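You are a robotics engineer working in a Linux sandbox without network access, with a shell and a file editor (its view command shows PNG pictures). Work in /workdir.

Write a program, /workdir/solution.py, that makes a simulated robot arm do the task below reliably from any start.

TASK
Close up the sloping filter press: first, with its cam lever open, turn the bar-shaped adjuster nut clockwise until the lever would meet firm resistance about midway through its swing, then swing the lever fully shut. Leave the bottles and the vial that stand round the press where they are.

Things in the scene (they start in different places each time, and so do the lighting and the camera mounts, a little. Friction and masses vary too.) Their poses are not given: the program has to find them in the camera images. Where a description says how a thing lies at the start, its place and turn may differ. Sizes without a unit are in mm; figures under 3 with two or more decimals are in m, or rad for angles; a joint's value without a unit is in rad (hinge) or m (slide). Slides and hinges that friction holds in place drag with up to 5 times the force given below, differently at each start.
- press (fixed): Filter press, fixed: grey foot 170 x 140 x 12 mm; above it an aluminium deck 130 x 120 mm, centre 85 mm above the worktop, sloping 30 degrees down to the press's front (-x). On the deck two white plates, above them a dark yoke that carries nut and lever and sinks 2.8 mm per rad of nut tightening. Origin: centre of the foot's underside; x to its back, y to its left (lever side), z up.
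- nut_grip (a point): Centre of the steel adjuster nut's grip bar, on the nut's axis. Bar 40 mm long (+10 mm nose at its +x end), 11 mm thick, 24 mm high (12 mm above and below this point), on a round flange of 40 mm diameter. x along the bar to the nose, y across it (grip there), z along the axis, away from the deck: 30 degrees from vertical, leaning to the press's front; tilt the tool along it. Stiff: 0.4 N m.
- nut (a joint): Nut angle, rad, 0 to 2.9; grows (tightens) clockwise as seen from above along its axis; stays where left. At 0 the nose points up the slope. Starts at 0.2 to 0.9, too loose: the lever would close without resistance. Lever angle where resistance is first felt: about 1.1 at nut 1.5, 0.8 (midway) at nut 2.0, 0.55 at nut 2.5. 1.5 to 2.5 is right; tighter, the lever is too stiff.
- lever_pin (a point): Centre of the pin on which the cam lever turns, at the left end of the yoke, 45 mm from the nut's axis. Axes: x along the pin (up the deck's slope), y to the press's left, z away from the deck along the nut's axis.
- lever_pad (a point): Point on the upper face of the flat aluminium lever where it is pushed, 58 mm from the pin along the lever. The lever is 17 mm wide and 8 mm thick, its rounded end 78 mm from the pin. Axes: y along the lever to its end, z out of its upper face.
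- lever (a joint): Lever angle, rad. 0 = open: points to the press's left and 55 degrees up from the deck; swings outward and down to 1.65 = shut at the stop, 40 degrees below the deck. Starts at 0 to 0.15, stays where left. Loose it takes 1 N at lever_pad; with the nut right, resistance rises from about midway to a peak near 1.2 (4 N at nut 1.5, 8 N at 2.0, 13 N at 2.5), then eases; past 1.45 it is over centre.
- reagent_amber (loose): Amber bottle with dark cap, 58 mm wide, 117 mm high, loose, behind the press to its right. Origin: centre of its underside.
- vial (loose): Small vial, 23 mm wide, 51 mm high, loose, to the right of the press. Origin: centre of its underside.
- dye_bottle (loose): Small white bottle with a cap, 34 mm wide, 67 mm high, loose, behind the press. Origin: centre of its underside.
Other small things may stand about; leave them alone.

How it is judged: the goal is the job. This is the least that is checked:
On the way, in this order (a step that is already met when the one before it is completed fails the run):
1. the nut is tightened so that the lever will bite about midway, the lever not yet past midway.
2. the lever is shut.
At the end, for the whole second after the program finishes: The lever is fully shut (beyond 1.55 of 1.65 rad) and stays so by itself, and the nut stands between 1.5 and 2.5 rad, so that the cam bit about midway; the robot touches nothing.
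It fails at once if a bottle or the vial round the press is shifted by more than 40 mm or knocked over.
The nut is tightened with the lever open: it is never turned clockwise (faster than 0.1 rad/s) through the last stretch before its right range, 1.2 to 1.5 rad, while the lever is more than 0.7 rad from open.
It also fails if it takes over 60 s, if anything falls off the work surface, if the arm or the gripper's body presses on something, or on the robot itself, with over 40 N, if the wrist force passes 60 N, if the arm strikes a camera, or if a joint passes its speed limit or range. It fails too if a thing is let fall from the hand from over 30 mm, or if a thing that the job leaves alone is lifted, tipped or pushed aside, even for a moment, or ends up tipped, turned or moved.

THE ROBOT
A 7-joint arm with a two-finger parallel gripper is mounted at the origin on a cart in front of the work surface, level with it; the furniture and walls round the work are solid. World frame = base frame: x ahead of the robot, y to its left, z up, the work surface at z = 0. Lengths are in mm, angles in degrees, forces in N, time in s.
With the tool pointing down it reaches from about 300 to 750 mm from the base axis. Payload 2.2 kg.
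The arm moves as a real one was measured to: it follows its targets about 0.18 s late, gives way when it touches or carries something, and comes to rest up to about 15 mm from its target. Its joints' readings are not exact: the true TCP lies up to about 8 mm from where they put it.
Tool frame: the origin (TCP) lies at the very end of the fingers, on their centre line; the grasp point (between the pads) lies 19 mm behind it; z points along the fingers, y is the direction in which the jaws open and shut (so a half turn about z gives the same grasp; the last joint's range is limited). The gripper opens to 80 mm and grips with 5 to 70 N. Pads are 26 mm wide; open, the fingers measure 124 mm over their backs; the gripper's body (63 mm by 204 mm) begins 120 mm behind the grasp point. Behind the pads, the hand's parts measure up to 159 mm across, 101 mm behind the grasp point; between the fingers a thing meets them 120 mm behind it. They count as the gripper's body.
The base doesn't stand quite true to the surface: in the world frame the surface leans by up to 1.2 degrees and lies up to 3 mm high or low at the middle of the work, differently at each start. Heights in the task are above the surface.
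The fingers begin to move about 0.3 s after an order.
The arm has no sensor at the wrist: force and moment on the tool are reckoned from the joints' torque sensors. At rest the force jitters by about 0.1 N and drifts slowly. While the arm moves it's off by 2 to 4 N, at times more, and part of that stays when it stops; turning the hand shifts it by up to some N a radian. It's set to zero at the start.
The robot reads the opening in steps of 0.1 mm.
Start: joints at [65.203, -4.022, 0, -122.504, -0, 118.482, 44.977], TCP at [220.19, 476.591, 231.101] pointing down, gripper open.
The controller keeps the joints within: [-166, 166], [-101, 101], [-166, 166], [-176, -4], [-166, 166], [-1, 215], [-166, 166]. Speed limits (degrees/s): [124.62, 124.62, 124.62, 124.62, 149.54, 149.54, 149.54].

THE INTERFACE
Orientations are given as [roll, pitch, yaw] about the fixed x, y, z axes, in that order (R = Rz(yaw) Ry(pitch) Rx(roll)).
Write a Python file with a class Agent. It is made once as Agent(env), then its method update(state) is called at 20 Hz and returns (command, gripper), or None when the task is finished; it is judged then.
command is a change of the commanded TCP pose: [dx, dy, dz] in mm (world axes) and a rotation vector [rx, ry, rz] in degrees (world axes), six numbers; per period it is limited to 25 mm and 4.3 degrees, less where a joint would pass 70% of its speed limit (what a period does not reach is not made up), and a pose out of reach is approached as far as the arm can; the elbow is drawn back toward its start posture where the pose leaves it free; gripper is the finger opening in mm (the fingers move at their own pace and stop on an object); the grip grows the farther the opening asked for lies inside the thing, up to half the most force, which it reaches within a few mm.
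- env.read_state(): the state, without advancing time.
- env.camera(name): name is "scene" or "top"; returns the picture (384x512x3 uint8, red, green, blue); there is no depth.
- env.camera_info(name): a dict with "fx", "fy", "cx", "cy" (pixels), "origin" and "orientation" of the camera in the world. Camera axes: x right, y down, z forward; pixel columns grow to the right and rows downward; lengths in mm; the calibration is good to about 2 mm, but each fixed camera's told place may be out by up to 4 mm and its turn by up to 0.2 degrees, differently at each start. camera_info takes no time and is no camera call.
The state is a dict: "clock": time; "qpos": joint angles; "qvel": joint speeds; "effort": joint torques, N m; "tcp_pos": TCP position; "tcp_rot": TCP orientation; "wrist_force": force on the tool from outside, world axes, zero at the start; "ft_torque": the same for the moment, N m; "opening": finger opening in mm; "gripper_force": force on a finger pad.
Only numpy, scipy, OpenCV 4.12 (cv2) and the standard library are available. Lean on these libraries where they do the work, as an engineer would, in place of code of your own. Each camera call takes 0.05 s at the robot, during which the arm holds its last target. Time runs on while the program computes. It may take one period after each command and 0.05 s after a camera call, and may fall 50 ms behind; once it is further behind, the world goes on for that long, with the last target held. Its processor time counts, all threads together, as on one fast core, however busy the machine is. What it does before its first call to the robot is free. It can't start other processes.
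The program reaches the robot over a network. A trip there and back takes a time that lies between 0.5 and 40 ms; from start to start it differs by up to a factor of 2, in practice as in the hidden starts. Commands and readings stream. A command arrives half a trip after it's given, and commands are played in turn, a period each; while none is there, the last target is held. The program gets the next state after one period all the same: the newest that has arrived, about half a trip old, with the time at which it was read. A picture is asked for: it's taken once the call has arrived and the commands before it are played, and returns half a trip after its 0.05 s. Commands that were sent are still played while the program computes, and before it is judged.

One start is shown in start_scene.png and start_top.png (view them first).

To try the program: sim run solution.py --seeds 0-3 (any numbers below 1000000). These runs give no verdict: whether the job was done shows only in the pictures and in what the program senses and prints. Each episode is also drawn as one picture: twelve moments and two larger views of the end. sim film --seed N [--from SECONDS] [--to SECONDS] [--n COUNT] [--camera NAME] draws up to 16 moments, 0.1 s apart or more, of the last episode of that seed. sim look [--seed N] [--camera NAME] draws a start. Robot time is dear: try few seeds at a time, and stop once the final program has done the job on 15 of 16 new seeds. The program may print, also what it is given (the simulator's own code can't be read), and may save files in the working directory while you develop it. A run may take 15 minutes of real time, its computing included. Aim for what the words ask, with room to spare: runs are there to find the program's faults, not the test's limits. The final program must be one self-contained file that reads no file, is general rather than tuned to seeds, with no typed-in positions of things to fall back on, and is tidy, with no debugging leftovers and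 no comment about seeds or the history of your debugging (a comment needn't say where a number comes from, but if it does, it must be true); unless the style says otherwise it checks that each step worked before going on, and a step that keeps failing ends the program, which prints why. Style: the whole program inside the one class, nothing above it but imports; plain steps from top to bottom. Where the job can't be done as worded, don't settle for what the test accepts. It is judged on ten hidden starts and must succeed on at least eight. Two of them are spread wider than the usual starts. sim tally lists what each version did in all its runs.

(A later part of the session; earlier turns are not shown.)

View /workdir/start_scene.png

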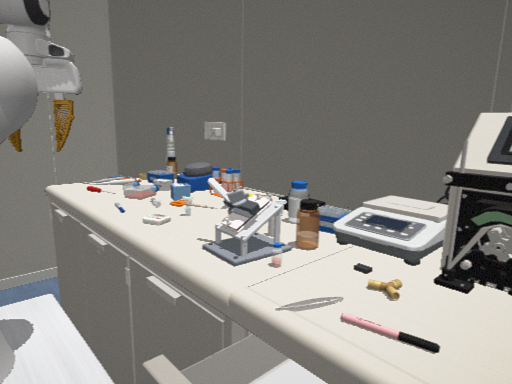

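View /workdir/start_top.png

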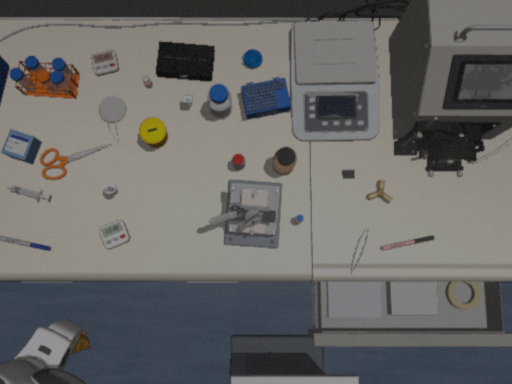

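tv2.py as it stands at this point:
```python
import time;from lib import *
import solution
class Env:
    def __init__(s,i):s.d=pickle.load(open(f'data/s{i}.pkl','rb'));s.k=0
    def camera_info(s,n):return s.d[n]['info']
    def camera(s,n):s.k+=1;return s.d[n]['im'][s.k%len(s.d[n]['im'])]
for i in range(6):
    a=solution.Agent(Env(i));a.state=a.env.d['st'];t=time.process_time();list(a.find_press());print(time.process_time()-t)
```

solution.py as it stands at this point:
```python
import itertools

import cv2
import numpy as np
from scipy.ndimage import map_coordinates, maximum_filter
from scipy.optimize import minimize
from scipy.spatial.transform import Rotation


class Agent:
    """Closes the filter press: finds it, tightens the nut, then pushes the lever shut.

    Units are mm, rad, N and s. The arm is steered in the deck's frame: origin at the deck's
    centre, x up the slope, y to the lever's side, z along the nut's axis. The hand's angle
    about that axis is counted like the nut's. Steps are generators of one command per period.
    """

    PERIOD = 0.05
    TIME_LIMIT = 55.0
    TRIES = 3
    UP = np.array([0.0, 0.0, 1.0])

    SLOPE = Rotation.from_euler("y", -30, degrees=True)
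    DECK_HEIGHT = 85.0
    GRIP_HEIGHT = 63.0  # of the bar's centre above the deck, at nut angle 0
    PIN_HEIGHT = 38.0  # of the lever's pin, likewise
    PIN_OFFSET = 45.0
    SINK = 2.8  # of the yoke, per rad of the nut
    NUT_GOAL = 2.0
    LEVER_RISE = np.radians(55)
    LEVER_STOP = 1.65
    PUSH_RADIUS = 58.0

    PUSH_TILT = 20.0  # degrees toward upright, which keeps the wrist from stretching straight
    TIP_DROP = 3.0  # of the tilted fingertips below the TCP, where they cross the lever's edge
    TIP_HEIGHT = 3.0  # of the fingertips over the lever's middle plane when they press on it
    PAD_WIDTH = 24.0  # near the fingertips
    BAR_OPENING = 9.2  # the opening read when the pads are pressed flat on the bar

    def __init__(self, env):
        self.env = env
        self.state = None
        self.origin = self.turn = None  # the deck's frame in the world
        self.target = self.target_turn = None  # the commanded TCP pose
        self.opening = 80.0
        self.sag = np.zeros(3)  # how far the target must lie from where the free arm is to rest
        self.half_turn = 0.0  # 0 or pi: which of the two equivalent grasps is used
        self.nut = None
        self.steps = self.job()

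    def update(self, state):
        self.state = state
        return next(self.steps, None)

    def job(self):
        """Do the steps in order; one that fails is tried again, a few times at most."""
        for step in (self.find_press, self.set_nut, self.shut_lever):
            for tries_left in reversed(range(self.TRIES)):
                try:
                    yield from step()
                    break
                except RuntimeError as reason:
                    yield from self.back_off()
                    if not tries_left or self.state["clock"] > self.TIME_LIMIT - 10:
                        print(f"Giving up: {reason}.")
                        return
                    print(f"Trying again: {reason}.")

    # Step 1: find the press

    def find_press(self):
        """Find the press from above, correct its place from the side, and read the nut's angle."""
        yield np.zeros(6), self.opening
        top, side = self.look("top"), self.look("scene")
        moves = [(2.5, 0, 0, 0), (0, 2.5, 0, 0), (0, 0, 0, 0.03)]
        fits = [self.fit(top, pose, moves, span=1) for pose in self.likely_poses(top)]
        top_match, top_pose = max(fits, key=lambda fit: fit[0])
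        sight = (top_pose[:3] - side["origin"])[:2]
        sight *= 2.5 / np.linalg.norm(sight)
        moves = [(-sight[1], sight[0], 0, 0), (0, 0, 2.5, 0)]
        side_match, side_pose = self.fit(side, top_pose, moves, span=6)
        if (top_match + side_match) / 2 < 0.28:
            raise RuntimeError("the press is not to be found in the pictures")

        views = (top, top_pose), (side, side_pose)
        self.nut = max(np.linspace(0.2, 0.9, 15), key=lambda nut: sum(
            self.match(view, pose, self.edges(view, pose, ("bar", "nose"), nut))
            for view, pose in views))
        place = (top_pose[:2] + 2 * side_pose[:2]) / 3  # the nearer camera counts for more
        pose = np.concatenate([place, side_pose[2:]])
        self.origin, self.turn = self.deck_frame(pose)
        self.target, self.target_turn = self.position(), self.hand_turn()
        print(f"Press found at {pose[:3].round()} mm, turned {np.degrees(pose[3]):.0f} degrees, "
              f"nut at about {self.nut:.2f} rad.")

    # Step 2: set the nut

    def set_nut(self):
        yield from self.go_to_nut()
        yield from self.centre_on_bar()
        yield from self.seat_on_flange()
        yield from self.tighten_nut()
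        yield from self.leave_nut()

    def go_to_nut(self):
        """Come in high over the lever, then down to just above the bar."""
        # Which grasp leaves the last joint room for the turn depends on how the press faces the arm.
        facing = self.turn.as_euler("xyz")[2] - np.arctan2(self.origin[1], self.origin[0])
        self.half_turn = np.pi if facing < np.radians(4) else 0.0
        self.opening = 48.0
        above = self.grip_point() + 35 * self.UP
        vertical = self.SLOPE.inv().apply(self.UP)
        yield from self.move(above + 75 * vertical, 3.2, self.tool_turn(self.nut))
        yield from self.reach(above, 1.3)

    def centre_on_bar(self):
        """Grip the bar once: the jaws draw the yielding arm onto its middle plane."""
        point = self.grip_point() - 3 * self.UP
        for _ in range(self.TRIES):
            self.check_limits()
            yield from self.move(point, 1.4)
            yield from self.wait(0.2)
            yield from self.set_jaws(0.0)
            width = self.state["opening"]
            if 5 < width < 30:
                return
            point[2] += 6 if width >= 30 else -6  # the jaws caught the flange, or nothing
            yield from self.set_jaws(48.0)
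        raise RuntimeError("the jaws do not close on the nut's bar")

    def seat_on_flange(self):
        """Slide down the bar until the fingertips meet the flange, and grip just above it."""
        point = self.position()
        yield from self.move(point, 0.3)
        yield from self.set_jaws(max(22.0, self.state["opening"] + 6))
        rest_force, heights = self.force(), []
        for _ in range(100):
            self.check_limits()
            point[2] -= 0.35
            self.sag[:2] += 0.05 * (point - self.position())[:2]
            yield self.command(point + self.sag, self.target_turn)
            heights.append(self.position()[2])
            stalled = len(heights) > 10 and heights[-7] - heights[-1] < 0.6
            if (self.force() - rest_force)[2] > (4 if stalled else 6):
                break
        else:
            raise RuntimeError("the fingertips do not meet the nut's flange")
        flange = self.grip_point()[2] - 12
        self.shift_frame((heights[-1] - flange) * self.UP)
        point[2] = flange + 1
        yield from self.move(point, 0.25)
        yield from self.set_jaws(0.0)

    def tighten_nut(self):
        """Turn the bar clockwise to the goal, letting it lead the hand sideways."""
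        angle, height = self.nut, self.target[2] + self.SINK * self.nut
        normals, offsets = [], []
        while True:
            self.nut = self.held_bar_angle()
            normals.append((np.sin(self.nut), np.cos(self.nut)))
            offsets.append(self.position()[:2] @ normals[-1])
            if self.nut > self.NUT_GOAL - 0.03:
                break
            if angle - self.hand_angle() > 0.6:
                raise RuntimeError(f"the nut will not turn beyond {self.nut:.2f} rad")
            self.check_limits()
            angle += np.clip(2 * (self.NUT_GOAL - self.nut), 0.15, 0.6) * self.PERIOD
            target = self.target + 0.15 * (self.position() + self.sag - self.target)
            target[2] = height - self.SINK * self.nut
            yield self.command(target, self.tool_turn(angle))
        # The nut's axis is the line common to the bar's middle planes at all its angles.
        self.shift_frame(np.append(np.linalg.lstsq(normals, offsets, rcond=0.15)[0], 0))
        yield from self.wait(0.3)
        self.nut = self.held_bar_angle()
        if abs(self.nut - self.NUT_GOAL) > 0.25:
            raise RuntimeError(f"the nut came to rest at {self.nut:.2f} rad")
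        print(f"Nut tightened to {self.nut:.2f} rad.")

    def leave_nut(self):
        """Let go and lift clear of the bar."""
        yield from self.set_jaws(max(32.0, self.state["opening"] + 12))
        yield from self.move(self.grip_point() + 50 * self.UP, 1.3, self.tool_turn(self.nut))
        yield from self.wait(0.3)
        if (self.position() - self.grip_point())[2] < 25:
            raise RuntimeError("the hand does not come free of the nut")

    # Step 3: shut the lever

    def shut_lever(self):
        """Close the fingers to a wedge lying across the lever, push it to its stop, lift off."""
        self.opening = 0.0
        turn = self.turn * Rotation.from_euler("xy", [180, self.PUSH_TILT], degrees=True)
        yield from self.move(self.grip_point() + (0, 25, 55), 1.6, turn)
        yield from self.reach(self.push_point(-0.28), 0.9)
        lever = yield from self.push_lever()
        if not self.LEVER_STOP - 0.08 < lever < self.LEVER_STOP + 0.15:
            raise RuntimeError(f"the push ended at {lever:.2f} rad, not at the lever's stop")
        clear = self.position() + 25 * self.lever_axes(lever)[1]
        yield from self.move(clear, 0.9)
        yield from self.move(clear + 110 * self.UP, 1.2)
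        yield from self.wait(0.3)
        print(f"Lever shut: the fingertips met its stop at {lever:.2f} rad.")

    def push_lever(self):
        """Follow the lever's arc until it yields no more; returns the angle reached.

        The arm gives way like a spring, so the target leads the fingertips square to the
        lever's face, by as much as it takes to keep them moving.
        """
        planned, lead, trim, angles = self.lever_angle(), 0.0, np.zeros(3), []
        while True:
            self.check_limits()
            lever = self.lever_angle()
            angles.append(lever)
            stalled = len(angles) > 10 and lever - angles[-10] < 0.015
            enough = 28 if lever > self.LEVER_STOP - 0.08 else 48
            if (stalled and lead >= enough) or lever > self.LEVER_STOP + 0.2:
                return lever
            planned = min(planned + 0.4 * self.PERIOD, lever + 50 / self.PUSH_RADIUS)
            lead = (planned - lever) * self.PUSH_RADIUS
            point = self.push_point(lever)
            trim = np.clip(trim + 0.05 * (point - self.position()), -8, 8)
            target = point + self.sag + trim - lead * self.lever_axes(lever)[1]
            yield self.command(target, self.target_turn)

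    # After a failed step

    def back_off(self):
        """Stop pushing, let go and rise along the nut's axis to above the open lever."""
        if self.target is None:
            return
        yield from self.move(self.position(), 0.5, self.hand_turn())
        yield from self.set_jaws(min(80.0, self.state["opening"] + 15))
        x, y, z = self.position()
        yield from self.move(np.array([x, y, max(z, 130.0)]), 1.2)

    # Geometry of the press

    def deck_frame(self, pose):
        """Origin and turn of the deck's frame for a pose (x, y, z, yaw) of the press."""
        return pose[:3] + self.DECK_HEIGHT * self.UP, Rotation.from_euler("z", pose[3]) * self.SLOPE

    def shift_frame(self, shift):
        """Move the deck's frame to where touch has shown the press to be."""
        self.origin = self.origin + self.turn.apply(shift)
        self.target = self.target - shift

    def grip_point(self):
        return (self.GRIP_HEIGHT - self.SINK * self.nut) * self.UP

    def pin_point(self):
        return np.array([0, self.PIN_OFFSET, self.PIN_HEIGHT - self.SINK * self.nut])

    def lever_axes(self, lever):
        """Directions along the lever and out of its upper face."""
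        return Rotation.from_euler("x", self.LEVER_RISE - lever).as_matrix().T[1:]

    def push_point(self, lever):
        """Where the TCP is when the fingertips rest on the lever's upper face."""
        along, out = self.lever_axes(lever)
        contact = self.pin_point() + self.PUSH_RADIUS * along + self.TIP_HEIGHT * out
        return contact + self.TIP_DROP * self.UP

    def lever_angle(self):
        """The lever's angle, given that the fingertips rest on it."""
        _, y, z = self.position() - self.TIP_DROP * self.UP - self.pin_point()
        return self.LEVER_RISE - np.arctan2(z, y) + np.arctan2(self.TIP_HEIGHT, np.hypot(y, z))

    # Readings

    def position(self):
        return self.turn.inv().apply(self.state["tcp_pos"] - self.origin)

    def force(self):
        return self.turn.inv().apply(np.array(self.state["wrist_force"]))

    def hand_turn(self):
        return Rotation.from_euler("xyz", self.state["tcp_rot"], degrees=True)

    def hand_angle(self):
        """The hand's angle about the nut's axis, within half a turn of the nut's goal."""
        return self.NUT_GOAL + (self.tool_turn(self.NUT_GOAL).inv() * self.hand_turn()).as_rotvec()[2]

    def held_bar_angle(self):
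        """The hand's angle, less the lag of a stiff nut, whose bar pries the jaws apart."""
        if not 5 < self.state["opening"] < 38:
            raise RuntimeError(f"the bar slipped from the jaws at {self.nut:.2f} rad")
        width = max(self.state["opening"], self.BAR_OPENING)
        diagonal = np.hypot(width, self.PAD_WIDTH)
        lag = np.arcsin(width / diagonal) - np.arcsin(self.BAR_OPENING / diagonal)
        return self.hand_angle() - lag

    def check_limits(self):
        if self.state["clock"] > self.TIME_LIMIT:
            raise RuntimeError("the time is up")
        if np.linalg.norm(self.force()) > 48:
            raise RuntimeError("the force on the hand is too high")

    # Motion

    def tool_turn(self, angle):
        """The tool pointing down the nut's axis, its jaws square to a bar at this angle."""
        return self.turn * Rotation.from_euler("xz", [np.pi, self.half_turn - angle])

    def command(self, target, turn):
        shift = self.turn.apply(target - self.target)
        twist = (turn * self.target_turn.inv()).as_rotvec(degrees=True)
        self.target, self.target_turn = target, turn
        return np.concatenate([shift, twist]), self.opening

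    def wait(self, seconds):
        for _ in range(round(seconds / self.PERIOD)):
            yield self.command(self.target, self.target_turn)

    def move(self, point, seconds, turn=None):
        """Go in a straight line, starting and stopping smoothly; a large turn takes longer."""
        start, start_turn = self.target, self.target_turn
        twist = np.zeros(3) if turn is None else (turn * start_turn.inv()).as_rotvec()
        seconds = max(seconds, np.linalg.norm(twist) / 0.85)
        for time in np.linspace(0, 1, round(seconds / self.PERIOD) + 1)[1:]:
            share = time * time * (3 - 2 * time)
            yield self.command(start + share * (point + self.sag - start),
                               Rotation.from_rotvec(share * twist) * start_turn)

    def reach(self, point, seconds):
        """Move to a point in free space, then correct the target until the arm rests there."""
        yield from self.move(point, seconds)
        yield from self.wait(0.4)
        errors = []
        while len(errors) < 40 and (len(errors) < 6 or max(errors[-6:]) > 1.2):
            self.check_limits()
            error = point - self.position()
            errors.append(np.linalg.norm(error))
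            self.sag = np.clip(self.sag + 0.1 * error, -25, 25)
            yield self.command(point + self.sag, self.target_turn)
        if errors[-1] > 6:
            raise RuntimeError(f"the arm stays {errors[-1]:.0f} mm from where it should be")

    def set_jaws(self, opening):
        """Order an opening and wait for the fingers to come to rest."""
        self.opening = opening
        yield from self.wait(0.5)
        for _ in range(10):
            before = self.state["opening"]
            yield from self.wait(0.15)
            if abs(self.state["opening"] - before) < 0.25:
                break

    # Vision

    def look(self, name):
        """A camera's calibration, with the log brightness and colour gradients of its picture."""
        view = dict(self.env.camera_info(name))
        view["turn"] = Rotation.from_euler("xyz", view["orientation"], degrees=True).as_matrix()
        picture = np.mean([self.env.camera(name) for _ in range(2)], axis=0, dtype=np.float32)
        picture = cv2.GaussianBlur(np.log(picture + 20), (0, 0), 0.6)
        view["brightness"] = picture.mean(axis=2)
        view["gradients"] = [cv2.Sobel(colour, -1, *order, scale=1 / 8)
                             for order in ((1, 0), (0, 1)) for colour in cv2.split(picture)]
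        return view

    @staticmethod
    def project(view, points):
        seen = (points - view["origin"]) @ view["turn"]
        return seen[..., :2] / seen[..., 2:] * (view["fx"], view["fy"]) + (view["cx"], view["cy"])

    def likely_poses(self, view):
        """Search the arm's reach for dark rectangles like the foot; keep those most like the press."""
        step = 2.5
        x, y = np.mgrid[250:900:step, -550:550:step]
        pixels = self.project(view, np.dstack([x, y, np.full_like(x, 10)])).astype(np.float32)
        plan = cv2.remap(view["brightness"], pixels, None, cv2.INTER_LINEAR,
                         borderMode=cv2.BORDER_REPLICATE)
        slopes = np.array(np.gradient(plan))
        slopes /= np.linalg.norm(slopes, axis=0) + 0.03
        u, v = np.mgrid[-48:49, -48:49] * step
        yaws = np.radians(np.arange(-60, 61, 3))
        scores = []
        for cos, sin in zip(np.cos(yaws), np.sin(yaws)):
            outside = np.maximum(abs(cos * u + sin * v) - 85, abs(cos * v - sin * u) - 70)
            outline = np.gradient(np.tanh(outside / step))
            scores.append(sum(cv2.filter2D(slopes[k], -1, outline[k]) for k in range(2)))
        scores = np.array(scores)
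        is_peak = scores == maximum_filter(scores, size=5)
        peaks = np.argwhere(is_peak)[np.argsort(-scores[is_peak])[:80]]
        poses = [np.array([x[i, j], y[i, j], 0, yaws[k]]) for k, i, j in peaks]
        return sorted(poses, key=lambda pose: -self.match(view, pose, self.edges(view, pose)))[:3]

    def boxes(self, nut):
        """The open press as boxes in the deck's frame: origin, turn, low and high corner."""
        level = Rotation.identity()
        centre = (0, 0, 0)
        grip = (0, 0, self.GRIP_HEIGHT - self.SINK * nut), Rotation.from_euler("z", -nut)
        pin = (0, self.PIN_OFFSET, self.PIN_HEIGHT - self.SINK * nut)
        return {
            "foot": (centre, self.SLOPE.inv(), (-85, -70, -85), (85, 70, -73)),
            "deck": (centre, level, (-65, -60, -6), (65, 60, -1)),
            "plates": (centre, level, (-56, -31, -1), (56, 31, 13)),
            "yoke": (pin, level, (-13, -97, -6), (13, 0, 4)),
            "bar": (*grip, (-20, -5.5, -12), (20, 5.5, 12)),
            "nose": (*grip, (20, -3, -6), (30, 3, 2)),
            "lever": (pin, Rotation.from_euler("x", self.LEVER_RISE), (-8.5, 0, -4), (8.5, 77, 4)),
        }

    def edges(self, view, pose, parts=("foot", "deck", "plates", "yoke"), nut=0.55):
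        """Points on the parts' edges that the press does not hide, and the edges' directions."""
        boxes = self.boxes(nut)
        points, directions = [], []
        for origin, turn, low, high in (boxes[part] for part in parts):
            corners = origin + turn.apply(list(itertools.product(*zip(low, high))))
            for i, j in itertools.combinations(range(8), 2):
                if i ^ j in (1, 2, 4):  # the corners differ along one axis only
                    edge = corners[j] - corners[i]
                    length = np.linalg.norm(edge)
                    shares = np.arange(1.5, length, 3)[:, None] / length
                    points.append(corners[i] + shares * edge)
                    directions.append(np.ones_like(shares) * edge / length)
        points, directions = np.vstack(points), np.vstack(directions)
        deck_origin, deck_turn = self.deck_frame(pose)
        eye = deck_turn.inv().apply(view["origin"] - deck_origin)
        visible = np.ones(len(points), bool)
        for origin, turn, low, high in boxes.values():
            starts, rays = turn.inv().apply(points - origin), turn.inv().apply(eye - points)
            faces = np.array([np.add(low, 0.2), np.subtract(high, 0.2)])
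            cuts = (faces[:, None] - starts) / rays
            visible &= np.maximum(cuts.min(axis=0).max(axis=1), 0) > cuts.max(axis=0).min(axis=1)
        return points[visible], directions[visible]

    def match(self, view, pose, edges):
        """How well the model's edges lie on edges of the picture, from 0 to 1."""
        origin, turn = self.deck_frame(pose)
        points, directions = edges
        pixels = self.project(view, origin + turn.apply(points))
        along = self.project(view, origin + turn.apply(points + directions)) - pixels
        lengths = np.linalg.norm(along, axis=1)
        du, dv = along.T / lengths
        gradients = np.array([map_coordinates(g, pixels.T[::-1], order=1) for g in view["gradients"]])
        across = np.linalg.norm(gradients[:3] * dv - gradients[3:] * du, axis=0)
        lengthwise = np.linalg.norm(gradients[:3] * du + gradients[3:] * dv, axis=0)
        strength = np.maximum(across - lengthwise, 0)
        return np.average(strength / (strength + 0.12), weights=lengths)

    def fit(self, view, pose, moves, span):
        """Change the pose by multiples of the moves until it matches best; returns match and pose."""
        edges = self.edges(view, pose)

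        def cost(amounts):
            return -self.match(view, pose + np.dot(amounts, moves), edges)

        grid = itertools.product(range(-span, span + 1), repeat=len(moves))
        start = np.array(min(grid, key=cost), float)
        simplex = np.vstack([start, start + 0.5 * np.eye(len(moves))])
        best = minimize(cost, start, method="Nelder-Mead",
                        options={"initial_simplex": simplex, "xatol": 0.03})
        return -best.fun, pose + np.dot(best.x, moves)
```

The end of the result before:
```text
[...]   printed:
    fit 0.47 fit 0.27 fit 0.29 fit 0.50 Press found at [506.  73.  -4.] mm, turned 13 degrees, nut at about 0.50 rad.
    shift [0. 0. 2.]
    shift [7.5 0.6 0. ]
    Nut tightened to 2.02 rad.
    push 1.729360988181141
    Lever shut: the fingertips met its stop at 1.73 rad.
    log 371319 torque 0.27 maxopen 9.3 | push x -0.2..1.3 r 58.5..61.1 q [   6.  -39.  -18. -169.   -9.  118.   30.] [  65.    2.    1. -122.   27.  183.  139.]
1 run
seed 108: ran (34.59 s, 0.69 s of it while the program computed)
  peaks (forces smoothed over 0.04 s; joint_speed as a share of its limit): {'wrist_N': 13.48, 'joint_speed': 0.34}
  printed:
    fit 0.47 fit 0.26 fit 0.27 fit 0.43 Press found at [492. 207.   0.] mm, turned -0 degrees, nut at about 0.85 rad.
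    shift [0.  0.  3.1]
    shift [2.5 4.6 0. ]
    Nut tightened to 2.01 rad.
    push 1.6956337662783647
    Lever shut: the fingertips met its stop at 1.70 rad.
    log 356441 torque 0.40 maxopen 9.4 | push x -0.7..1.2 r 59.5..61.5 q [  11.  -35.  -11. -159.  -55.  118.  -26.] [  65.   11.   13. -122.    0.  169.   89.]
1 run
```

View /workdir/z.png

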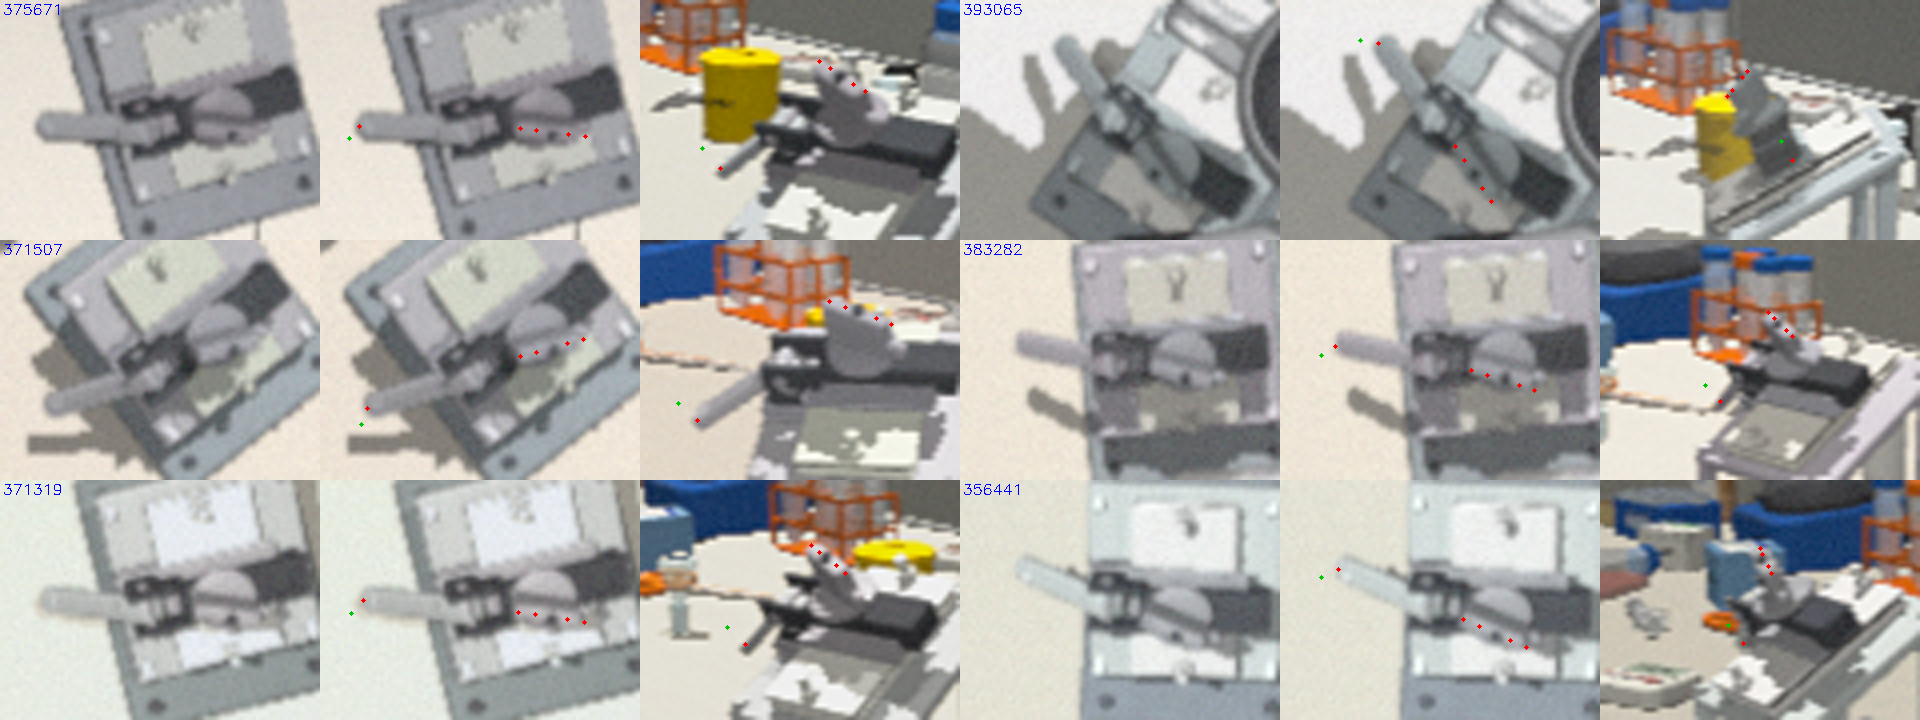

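```bash
cd /workdir; python3 - <<'E'
s=open('solution.py').read()
def R(a,b,n=1):
    global s
    assert s.count(a)==n,(a,s.count(a));s=s.replace(a,b)
R("    TIP_DROP = 3.0  # of the tilted fingertips below the TCP, where they cross the lever's edge\n","")
R("of the fingertips over the lever's middle plane when they press on it","of the TCP over the lever's middle plane when it presses on the lever")
R("        contact = self.pin_point() + self.PUSH_RADIUS * along + self.TIP_HEIGHT * out\n        return contact + self.TIP_DROP * self.UP\n","        return self.pin_point() + self.PUSH_RADIUS * along + self.TIP_HEIGHT * out\n")
R(" - self.TIP_DROP * self.UP","")
R("    PUSH_TILT =","    ARM_OFFSET = np.array([3.0, 0.0, 4.0])  # usual shift from seen to felt places, world axes\n    PUSH_TILT =")
a=s.index("        moves = [(2.5, 0, 0, 0)");b=s.index("            raise RuntimeError(\"the press is not")
s=s[:a]+'''        fits = [self.fit_both(top, side, pose) for pose in self.likely_poses(top)]
        match, top_pose, side_pose = max(fits, key=lambda fit: fit[0])
        if match < 0.3:
'''+s[b:]
R("self.origin, self.turn = self.deck_frame(pose)\n","origin, self.turn = self.deck_frame(pose)\n        self.origin = origin + self.ARM_OFFSET\n")
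s+='''
    def fit_both(self, top, side, pose):
        """Fit place and yaw from above, then height and sideways place from the side."""
        moves = [(2.5, 0, 0, 0), (0, 2.5, 0, 0), (0, 0, 0, 0.03)]
        top_match, top_pose = self.fit(top, pose, moves, span=1)
        sight = (top_pose[:3] - side["origin"])[:2]
        sight *= 2.5 / np.linalg.norm(sight)
        moves = [(-sight[1], sight[0], 0, 0), (0, 0, 2.5, 0)]
        side_match, side_pose = self.fit(side, top_pose, moves, span=6)
        return (top_match + side_match) / 2, top_pose, side_pose
'''
open('solution.py','w').write(s)
E
cat > fault.py <<'E'

Dev = Agent
class Agent(Dev):
    done=False
    def tighten_nut(s):
        if s.half_turn: yield from s.set_jaws(21.)
        s.mode='nut'; yield from super().tighten_nut(); s.mode=None
    def push_lever(s):
        s.mode='lever'; r=yield from super().push_lever(); s.mode=None; return r
    mode=None
    def check_limits(s):
        super().check_limits()
        if not s.done and ((s.mode=='nut' and not s.half_turn and s.nut>1.3) or (s.mode=='lever' and s.lever_angle()>.9)):
            s.done=True; raise RuntimeError('injected fault in '+s.mode)
E
python3 tv2.py | grep Press && cat solution.py tail.py fault.py > inj.py && sim run inj.py --seeds 113-114;  python3 chk.py $(ls -tr data/r*.pkl | tail -2)
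```

View /workdir/z.png

```text
Press found at [577.  15.   1.] mm, turned -19 degrees, nut at about 0.45 rad.
Press found at [584. 212.  -1.] mm, turned -3 degrees, nut at about 0.20 rad.
Press found at [569. 109.  -4.] mm, turned -11 degrees, nut at about 0.30 rad.
Press found at [550. -11.  -4.] mm, turned 16 degrees, nut at about 0.50 rad.
Press found at [624. 183.   2.] mm, turned -4 degrees, nut at about 0.70 rad.
Press found at [511. 115.  -1.] mm, turned 3 degrees, nut at about 0.25 rad.
seed 113: ran (47.07 s, 0.85 s of it while the program computed)
  peaks (forces smoothed over 0.04 s; joint_speed as a share of its limit): {'wrist_N': 18.55, 'joint_speed': 0.27}
  printed:
    fit 0.40 fit 0.51 fit 0.27 fit 0.18 fit 0.40 fit 0.51 Press found at [530. 113.   1.] mm, turned -21 degrees, nut at about 0.35 rad.
    shift [0.  0.  0.2]
    shift [ 0.1 -2.   0. ]
    Nut tightened to 2.01 rad.
    Trying again: injected fault in lever.
    push 1.7114032614492625
    Lever shut: the fingertips met its stop at 1.71 rad.
    log 418709 torque 0.59 maxopen 21.3 | push x -1.7..6.6 r 56.8..63.4 q [  10.  -23.  -13. -152.  -55.  116.  -41.] [  65.   15.    7. -121.    0.  159.   97.]
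seed 114: ran (58.12 s, 0.82 s of it while the program computed)
  peaks (forces smoothed over 0.04 s; joint_speed as a share of its limit): {'wrist_N': 17.32, 'joint_speed': 0.33}
  printed:
    fit 0.42 fit 0.48 fit 0.26 fit 0.14 fit 0.30 fit 0.30 Press found at [566.  65.   4.] mm, turned 30 degrees, nut at about 0.55 rad.
    shift [-0.  -0.  -8.1]
    Trying again: injected fault in nut.
    shift [-0.  -0.  -0.7]
    shift [ 2.7 -0.1  0. ]
    Nut tightened to 2.02 rad.
    push 1.6825363215930416
    Lever shut: the fingertips met its stop at 1.68 rad.
    log 376355 torque 0.88 maxopen 9.7 | push x -0.4..0.2 r 57.7..60.3 q [   1.  -31.  -29. -153.   -2.  118.    2.] [  65.    7.    1. -122.   56.  167.   97.]
seed 113 drawn, picture: /workdir/pics/film_24_113.png
seed 114 drawn, picture: /workdir/pics/film_24_114.png
2 run
```

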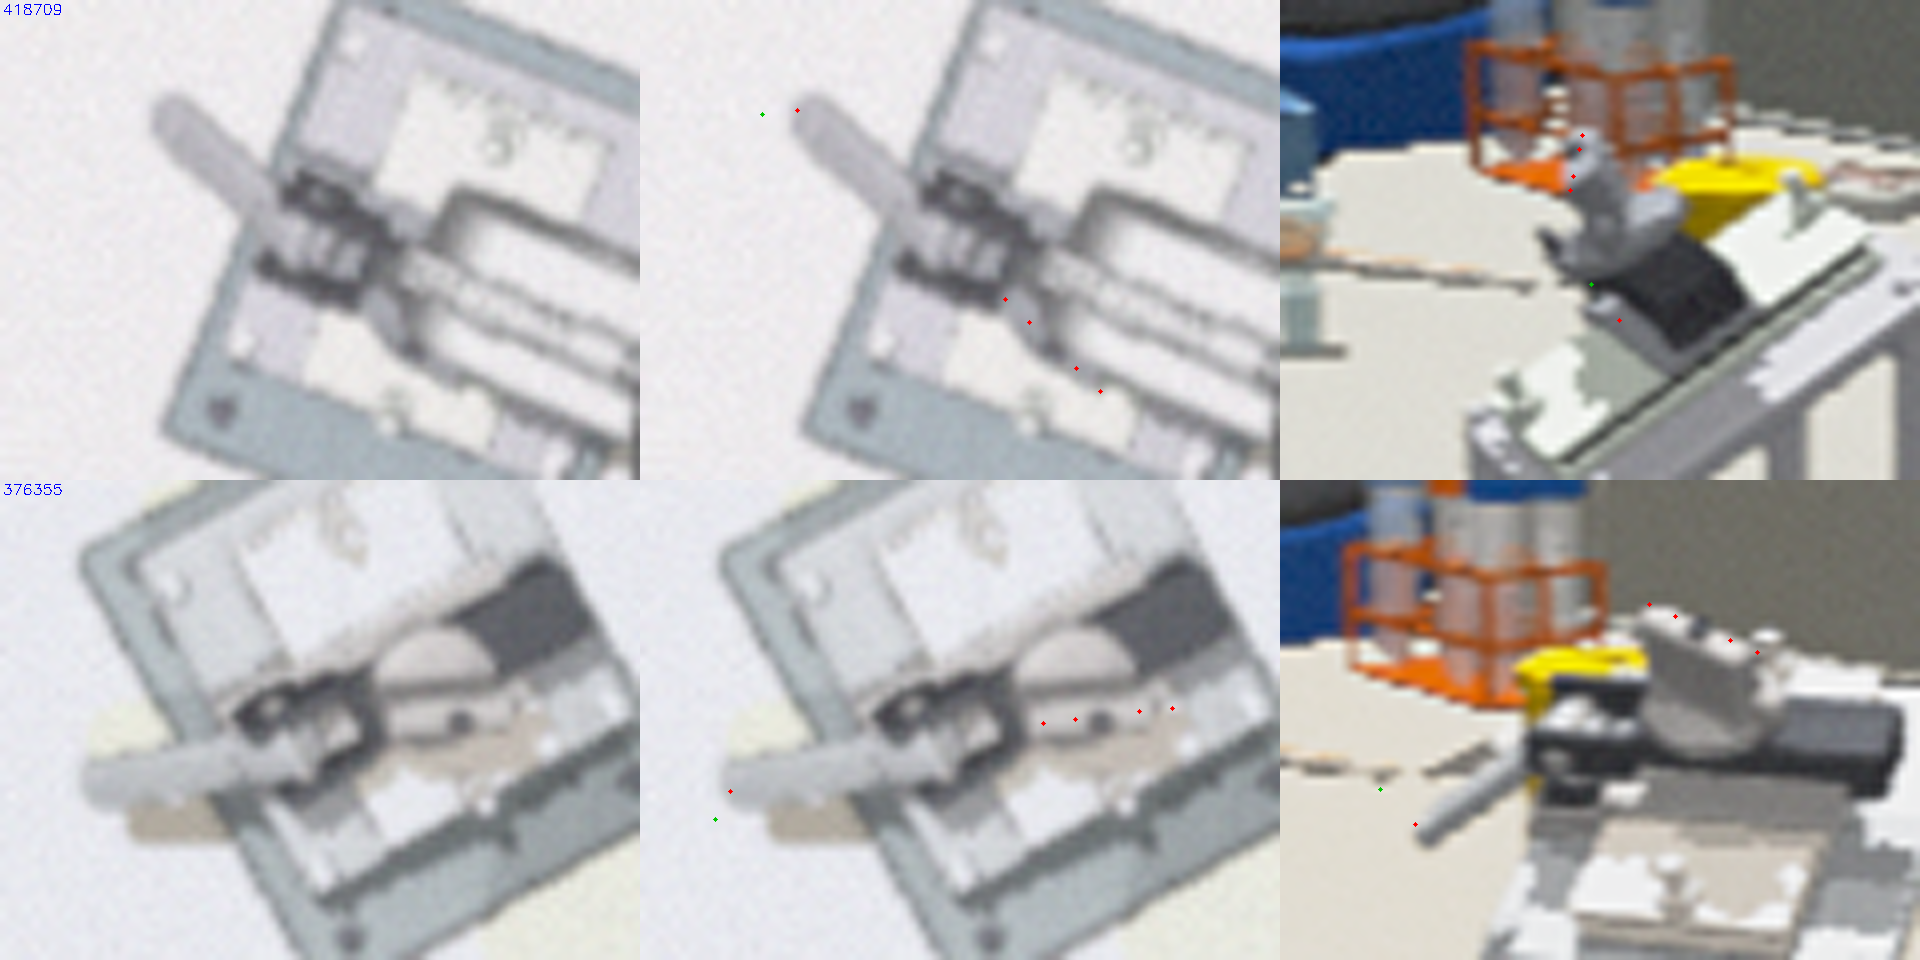

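```bash
cd /workdir; python3 - <<'E'
s=open('solution.py').read()
def R(a,b,n=1):
    global s
    assert s.count(a)==n,(a,s.count(a));s=s.replace(a,b)
R('''        place = (top_pose[:2] + 2 * side_pose[:2]) / 3  # the nearer camera counts for more
        pose = np.concatenate([place, side_pose[2:]])
''','''        pose = (top_pose + 2 * side_pose) / 3  # the nearer camera counts for more
''')
R("75 * vertical, 3.2,","75 * vertical, 0.8,")
R("max(seconds, np.linalg.norm(twist) / 0.85)","max(seconds, np.linalg.norm(point - start) / 170, np.linalg.norm(twist) / 0.85)")
R("a large turn takes longer","a long way or turn takes longer")
R("range(100)","range(120)")
R("planned, lead, trim, angles = self.lever_angle(), 0.0, np.zeros(3), []","planned, lead, trim, angles = self.lever_angle(), 0.0, np.zeros(3), []")
R("            enough = 28 if lever > self.LEVER_STOP - 0.08 else 48\n","            enough = 28 if lever > self.LEVER_STOP - 0.08 else 48  # spare the stop the full push\n")
open('solution.py','w').write(s)
E
sed -n 1,345p solution.py; python3 tv2.py >/dev/null && sim run solution.py --seeds 500-503 --film
```

```text
import itertools

import cv2
import numpy as np
from scipy.ndimage import map_coordinates, maximum_filter
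from scipy.optimize import minimize
from scipy.spatial.transform import Rotation


class Agent:
    """Closes the filter press: finds it, tightens the nut, then pushes the lever shut.

    Units are mm, rad, N and s. The arm is steered in the deck's frame: origin at the deck's
    centre, x up the slope, y to the lever's side, z along the nut's axis. The hand's angle
    about that axis is counted like the nut's. Steps are generators of one command per period.
    """

    PERIOD = 0.05
    TIME_LIMIT = 55.0
    TRIES = 3
    UP = np.array([0.0, 0.0, 1.0])

    SLOPE = Rotation.from_euler("y", -30, degrees=True)
    DECK_HEIGHT = 85.0
    GRIP_HEIGHT = 63.0  # of the bar's centre above the deck, at nut angle 0
    PIN_HEIGHT = 38.0  # of the lever's pin, likewise
    PIN_OFFSET = 45.0
    SINK = 2.8  # of the yoke, per rad of the nut
    NUT_GOAL = 2.0
    LEVER_RISE = np.radians(55)
    LEVER_STOP = 1.65
    PUSH_RADIUS = 58.0

    ARM_OFFSET = np.array([3.0, 0.0, 4.0])  # usual shift from seen to felt places, world axes
    PUSH_TILT = 20.0  # degrees toward upright, which keeps the wrist from stretching straight
    TIP_HEIGHT = 3.0  # of the TCP over the lever's middle plane when it presses on the lever
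    PAD_WIDTH = 24.0  # near the fingertips
    BAR_OPENING = 9.2  # the opening read when the pads are pressed flat on the bar

    def __init__(self, env):
        self.env = env
        self.state = None
        self.origin = self.turn = None  # the deck's frame in the world
        self.target = self.target_turn = None  # the commanded TCP pose
        self.opening = 80.0
        self.sag = np.zeros(3)  # how far the target must lie from where the free arm is to rest
        self.half_turn = 0.0  # 0 or pi: which of the two equivalent grasps is used
        self.nut = None
        self.steps = self.job()

    def update(self, state):
        self.state = state
        return next(self.steps, None)

    def job(self):
        """Do the steps in order; one that fails is tried again, a few times at most."""
        for step in (self.find_press, self.set_nut, self.shut_lever):
            for tries_left in reversed(range(self.TRIES)):
                try:
                    yield from step()
                    break
                except RuntimeError as reason:
                    yield from self.back_off()
                    if not tries_left or self.state["clock"] > self.TIME_LIMIT - 10:
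                        print(f"Giving up: {reason}.")
                        return
                    print(f"Trying again: {reason}.")

    # Step 1: find the press

    def find_press(self):
        """Find the press from above, correct its place from the side, and read the nut's angle."""
        yield np.zeros(6), self.opening
        top, side = self.look("top"), self.look("scene")
        fits = [self.fit_both(top, side, pose) for pose in self.likely_poses(top)]
        match, top_pose, side_pose = max(fits, key=lambda fit: fit[0])
        if match < 0.3:
            raise RuntimeError("the press is not to be found in the pictures")

        views = (top, top_pose), (side, side_pose)
        self.nut = max(np.linspace(0.2, 0.9, 15), key=lambda nut: sum(
            self.match(view, pose, self.edges(view, pose, ("bar", "nose"), nut))
            for view, pose in views))
        pose = (top_pose + 2 * side_pose) / 3  # the nearer camera counts for more
        origin, self.turn = self.deck_frame(pose)
        self.origin = origin + self.ARM_OFFSET
        self.target, self.target_turn = self.position(), self.hand_turn()
        print(f"Press found at {pose[:3].round()} mm, turned {np.degrees(pose[3]):.0f} degrees, "
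              f"nut at about {self.nut:.2f} rad.")

    # Step 2: set the nut

    def set_nut(self):
        yield from self.go_to_nut()
        yield from self.centre_on_bar()
        yield from self.seat_on_flange()
        yield from self.tighten_nut()
        yield from self.leave_nut()

    def go_to_nut(self):
        """Come in high over the lever, then down to just above the bar."""
        # Which grasp leaves the last joint room for the turn depends on how the press faces the arm.
        facing = self.turn.as_euler("xyz")[2] - np.arctan2(self.origin[1], self.origin[0])
        self.half_turn = np.pi if facing < np.radians(4) else 0.0
        self.opening = 48.0
        above = self.grip_point() + 35 * self.UP
        vertical = self.SLOPE.inv().apply(self.UP)
        yield from self.move(above + 75 * vertical, 0.8, self.tool_turn(self.nut))
        yield from self.reach(above, 1.3)

    def centre_on_bar(self):
        """Grip the bar once: the jaws draw the yielding arm onto its middle plane."""
        point = self.grip_point() - 3 * self.UP
        for _ in range(self.TRIES):
            self.check_limits()
            yield from self.move(point, 1.4)
            yield from self.wait(0.2)
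            yield from self.set_jaws(0.0)
            width = self.state["opening"]
            if 5 < width < 30:
                return
            point[2] += 6 if width >= 30 else -6  # the jaws caught the flange, or nothing
            yield from self.set_jaws(48.0)
        raise RuntimeError("the jaws do not close on the nut's bar")

    def seat_on_flange(self):
        """Slide down the bar until the fingertips meet the flange, and grip just above it."""
        point = self.position()
        yield from self.move(point, 0.3)
        yield from self.set_jaws(max(22.0, self.state["opening"] + 6))
        rest_force, heights = self.force(), []
        for _ in range(120):
            self.check_limits()
            point[2] -= 0.35
            self.sag[:2] += 0.05 * (point - self.position())[:2]
            yield self.command(point + self.sag, self.target_turn)
            heights.append(self.position()[2])
            stalled = len(heights) > 10 and heights[-7] - heights[-1] < 0.6
            if (self.force() - rest_force)[2] > (4 if stalled else 6):
                break
        else:
            raise RuntimeError("the fingertips do not meet the nut's flange")
        flange = self.grip_point()[2] - 12
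        self.shift_frame((heights[-1] - flange) * self.UP)
        point[2] = flange + 1
        yield from self.move(point, 0.25)
        yield from self.set_jaws(0.0)

    def tighten_nut(self):
        """Turn the bar clockwise to the goal, letting it lead the hand sideways."""
        angle, height = self.nut, self.target[2] + self.SINK * self.nut
        normals, offsets = [], []
        while True:
            self.nut = self.held_bar_angle()
            normals.append((np.sin(self.nut), np.cos(self.nut)))
            offsets.append(self.position()[:2] @ normals[-1])
            if self.nut > self.NUT_GOAL - 0.03:
                break
            if angle - self.hand_angle() > 0.6:
                raise RuntimeError(f"the nut will not turn beyond {self.nut:.2f} rad")
            self.check_limits()
            angle += np.clip(2 * (self.NUT_GOAL - self.nut), 0.15, 0.6) * self.PERIOD
            target = self.target + 0.15 * (self.position() + self.sag - self.target)
            target[2] = height - self.SINK * self.nut
            yield self.command(target, self.tool_turn(angle))
        # The nut's axis is the line common to the bar's middle planes at all its angles.
        self.shift_frame(np.append(np.linalg.lstsq(normals, offsets, rcond=0.15)[0], 0))
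        yield from self.wait(0.3)
        self.nut = self.held_bar_angle()
        if abs(self.nut - self.NUT_GOAL) > 0.25:
            raise RuntimeError(f"the nut came to rest at {self.nut:.2f} rad")
        print(f"Nut tightened to {self.nut:.2f} rad.")

    def leave_nut(self):
        """Let go and lift clear of the bar."""
        yield from self.set_jaws(max(32.0, self.state["opening"] + 12))
        yield from self.move(self.grip_point() + 50 * self.UP, 1.3, self.tool_turn(self.nut))
        yield from self.wait(0.3)
        if (self.position() - self.grip_point())[2] < 25:
            raise RuntimeError("the hand does not come free of the nut")

    # Step 3: shut the lever

    def shut_lever(self):
        """Close the fingers to a wedge lying across the lever, push it to its stop, lift off."""
        self.opening = 0.0
        turn = self.turn * Rotation.from_euler("xy", [180, self.PUSH_TILT], degrees=True)
        yield from self.move(self.grip_point() + (0, 25, 55), 1.6, turn)
        yield from self.reach(self.push_point(-0.28), 0.9)
        lever = yield from self.push_lever()
        if not self.LEVER_STOP - 0.08 < lever < self.LEVER_STOP + 0.15:
            raise RuntimeError(f"the push ended at {lever:.2f} rad, not at the lever's stop")
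        clear = self.position() + 25 * self.lever_axes(lever)[1]
        yield from self.move(clear, 0.9)
        yield from self.move(clear + 110 * self.UP, 1.2)
        yield from self.wait(0.3)
        print(f"Lever shut: the fingertips met its stop at {lever:.2f} rad.")

    def push_lever(self):
        """Follow the lever's arc until it yields no more; returns the angle reached.

        The arm gives way like a spring, so the target leads the fingertips square to the
        lever's face, by as much as it takes to keep them moving.
        """
        planned, lead, trim, angles = self.lever_angle(), 0.0, np.zeros(3), []
        while True:
            self.check_limits()
            lever = self.lever_angle()
            angles.append(lever)
            stalled = len(angles) > 10 and lever - angles[-10] < 0.015
            enough = 28 if lever > self.LEVER_STOP - 0.08 else 48  # spare the stop the full push
            if (stalled and lead >= enough) or lever > self.LEVER_STOP + 0.2:
                return lever
            planned = min(planned + 0.4 * self.PERIOD, lever + 50 / self.PUSH_RADIUS)
            lead = (planned - lever) * self.PUSH_RADIUS
            point = self.push_point(lever)
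            trim = np.clip(trim + 0.05 * (point - self.position()), -8, 8)
            target = point + self.sag + trim - lead * self.lever_axes(lever)[1]
            yield self.command(target, self.target_turn)

    # After a failed step

    def back_off(self):
        """Stop pushing, let go and rise along the nut's axis to above the open lever."""
        if self.target is None:
            return
        yield from self.move(self.position(), 0.5, self.hand_turn())
        yield from self.set_jaws(min(80.0, self.state["opening"] + 15))
        x, y, z = self.position()
        yield from self.move(np.array([x, y, max(z, 130.0)]), 1.2)

    # Geometry of the press

    def deck_frame(self, pose):
        """Origin and turn of the deck's frame for a pose (x, y, z, yaw) of the press."""
        return pose[:3] + self.DECK_HEIGHT * self.UP, Rotation.from_euler("z", pose[3]) * self.SLOPE

    def shift_frame(self, shift):
        """Move the deck's frame to where touch has shown the press to be."""
        self.origin = self.origin + self.turn.apply(shift)
        self.target = self.target - shift

    def grip_point(self):
        return (self.GRIP_HEIGHT - self.SINK * self.nut) * self.UP

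    def pin_point(self):
        return np.array([0, self.PIN_OFFSET, self.PIN_HEIGHT - self.SINK * self.nut])

    def lever_axes(self, lever):
        """Directions along the lever and out of its upper face."""
        return Rotation.from_euler("x", self.LEVER_RISE - lever).as_matrix().T[1:]

    def push_point(self, lever):
        """Where the TCP is when the fingertips rest on the lever's upper face."""
        along, out = self.lever_axes(lever)
        return self.pin_point() + self.PUSH_RADIUS * along + self.TIP_HEIGHT * out

    def lever_angle(self):
        """The lever's angle, given that the fingertips rest on it."""
        _, y, z = self.position() - self.pin_point()
        return self.LEVER_RISE - np.arctan2(z, y) + np.arctan2(self.TIP_HEIGHT, np.hypot(y, z))

    # Readings

    def position(self):
        return self.turn.inv().apply(self.state["tcp_pos"] - self.origin)

    def force(self):
        return self.turn.inv().apply(np.array(self.state["wrist_force"]))

    def hand_turn(self):
        return Rotation.from_euler("xyz", self.state["tcp_rot"], degrees=True)

    def hand_angle(self):
        """The hand's angle about the nut's axis, within half a turn of the nut's goal."""
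        return self.NUT_GOAL + (self.tool_turn(self.NUT_GOAL).inv() * self.hand_turn()).as_rotvec()[2]

    def held_bar_angle(self):
        """The hand's angle, less the lag of a stiff nut, whose bar pries the jaws apart."""
        if not 5 < self.state["opening"] < 38:
            raise RuntimeError(f"the bar slipped from the jaws at {self.nut:.2f} rad")
        width = max(self.state["opening"], self.BAR_OPENING)
        diagonal = np.hypot(width, self.PAD_WIDTH)
        lag = np.arcsin(width / diagonal) - np.arcsin(self.BAR_OPENING / diagonal)
        return self.hand_angle() - lag

    def check_limits(self):
        if self.state["clock"] > self.TIME_LIMIT:
            raise RuntimeError("the time is up")
        if np.linalg.norm(self.force()) > 48:
            raise RuntimeError("the force on the hand is too high")

    # Motion

    def tool_turn(self, angle):
        """The tool pointing down the nut's axis, its jaws square to a bar at this angle."""
        return self.turn * Rotation.from_euler("xz", [np.pi, self.half_turn - angle])

    def command(self, target, turn):
        shift = self.turn.apply(target - self.target)
        twist = (turn * self.target_turn.inv()).as_rotvec(degrees=True)
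        self.target, self.target_turn = target, turn
        return np.concatenate([shift, twist]), self.opening

    def wait(self, seconds):
        for _ in range(round(seconds / self.PERIOD)):
            yield self.command(self.target, self.target_turn)

    def move(self, point, seconds, turn=None):
        """Go in a straight line, starting and stopping smoothly; a long way or turn takes longer."""
        start, start_turn = self.target, self.target_turn
        twist = np.zeros(3) if turn is None else (turn * start_turn.inv()).as_rotvec()
        seconds = max(seconds, np.linalg.norm(point - start) / 170, np.linalg.norm(twist) / 0.85)
        for time in np.linspace(0, 1, round(seconds / self.PERIOD) + 1)[1:]:
            share = time * time * (3 - 2 * time)
            yield self.command(start + share * (point + self.sag - start),
                               Rotation.from_rotvec(share * twist) * start_turn)

    def reach(self, point, seconds):
        """Move to a point in free space, then correct the target until the arm rests there."""
        yield from self.move(point, seconds)
        yield from self.wait(0.4)
        errors = []
        while len(errors) < 40 and (len(errors) < 6 or max(errors[-6:]) > 1.2):
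            self.check_limits()
            error = point - self.position()
            errors.append(np.linalg.norm(error))
            self.sag = np.clip(self.sag + 0.1 * error, -25, 25)
            yield self.command(point + self.sag, self.target_turn)
        if errors[-1] > 6:
            raise RuntimeError(f"the arm stays {errors[-1]:.0f} mm from where it should be")

    def set_jaws(self, opening):
        """Order an opening and wait for the fingers to come to rest."""
        self.opening = opening
        yield from self.wait(0.5)
        for _ in range(10):
            before = self.state["opening"]
            yield from self.wait(0.15)
            if abs(self.state["opening"] - before) < 0.25:
                break

    # Vision

    def look(self, name):
seed 500: ran (33.01 s, 0.88 s of it while the program computed)
  peaks (forces smoothed over 0.04 s; joint_speed as a share of its limit): {'wrist_N': 13.62, 'joint_speed': 0.33}
  printed:
    Press found at [546. 183.   0.] mm, turned -17 degrees, nut at about 0.45 rad.
    Nut tightened to 2.01 rad.
    Lever shut: the fingertips met its stop at 1.72 rad.
seed 501: ran (34.55 s, 0.82 s of it while the program computed)
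  peaks (forces smoothed over 0.04 s; joint_speed as a share of its limit): {'wrist_N': 12.26, 'joint_speed': 0.37}
  printed:
    Press found at [571.  55.   2.] mm, turned -8 degrees, nut at about 0.25 rad.
    Nut tightened to 2.02 rad.
    Lever shut: the fingertips met its stop at 1.70 rad.
seed 502: ran (34.28 s, 0.88 s of it while the program computed)
  peaks (forces smoothed over 0.04 s; joint_speed as a share of its limit): {'wrist_N': 15.06, 'joint_speed': 0.38}
  printed:
    Press found at [560.  88.  -2.] mm, turned 18 degrees, nut at about 0.70 rad.
    Nut tightened to 2.01 rad.
    Lever shut: the fingertips met its stop at 1.65 rad.
seed 503: ran (34.04 s, 0.87 s of it while the program computed)
  peaks (forces smoothed over 0.04 s; joint_speed as a share of its limit): {'wrist_N': 14.17, 'joint_speed': 0.39}
  printed:
    Press found at [511.  78.   0.] mm, turned 13 degrees, nut at about 0.55 rad.
    Nut tightened to 2.02 rad.
    Lever shut: the fingertips met its stop at 1.69 rad.
seed 500 drawn, picture: /workdir/pics/film_28_500.png
seed 501 drawn, picture: /workdir/pics/film_28_501.png
seed 502 drawn, picture: /workdir/pics/film_28_502.png
seed 503 drawn, picture: /workdir/pics/film_28_503.png
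4 run
```

View /workdir/pics/film_28_503.png

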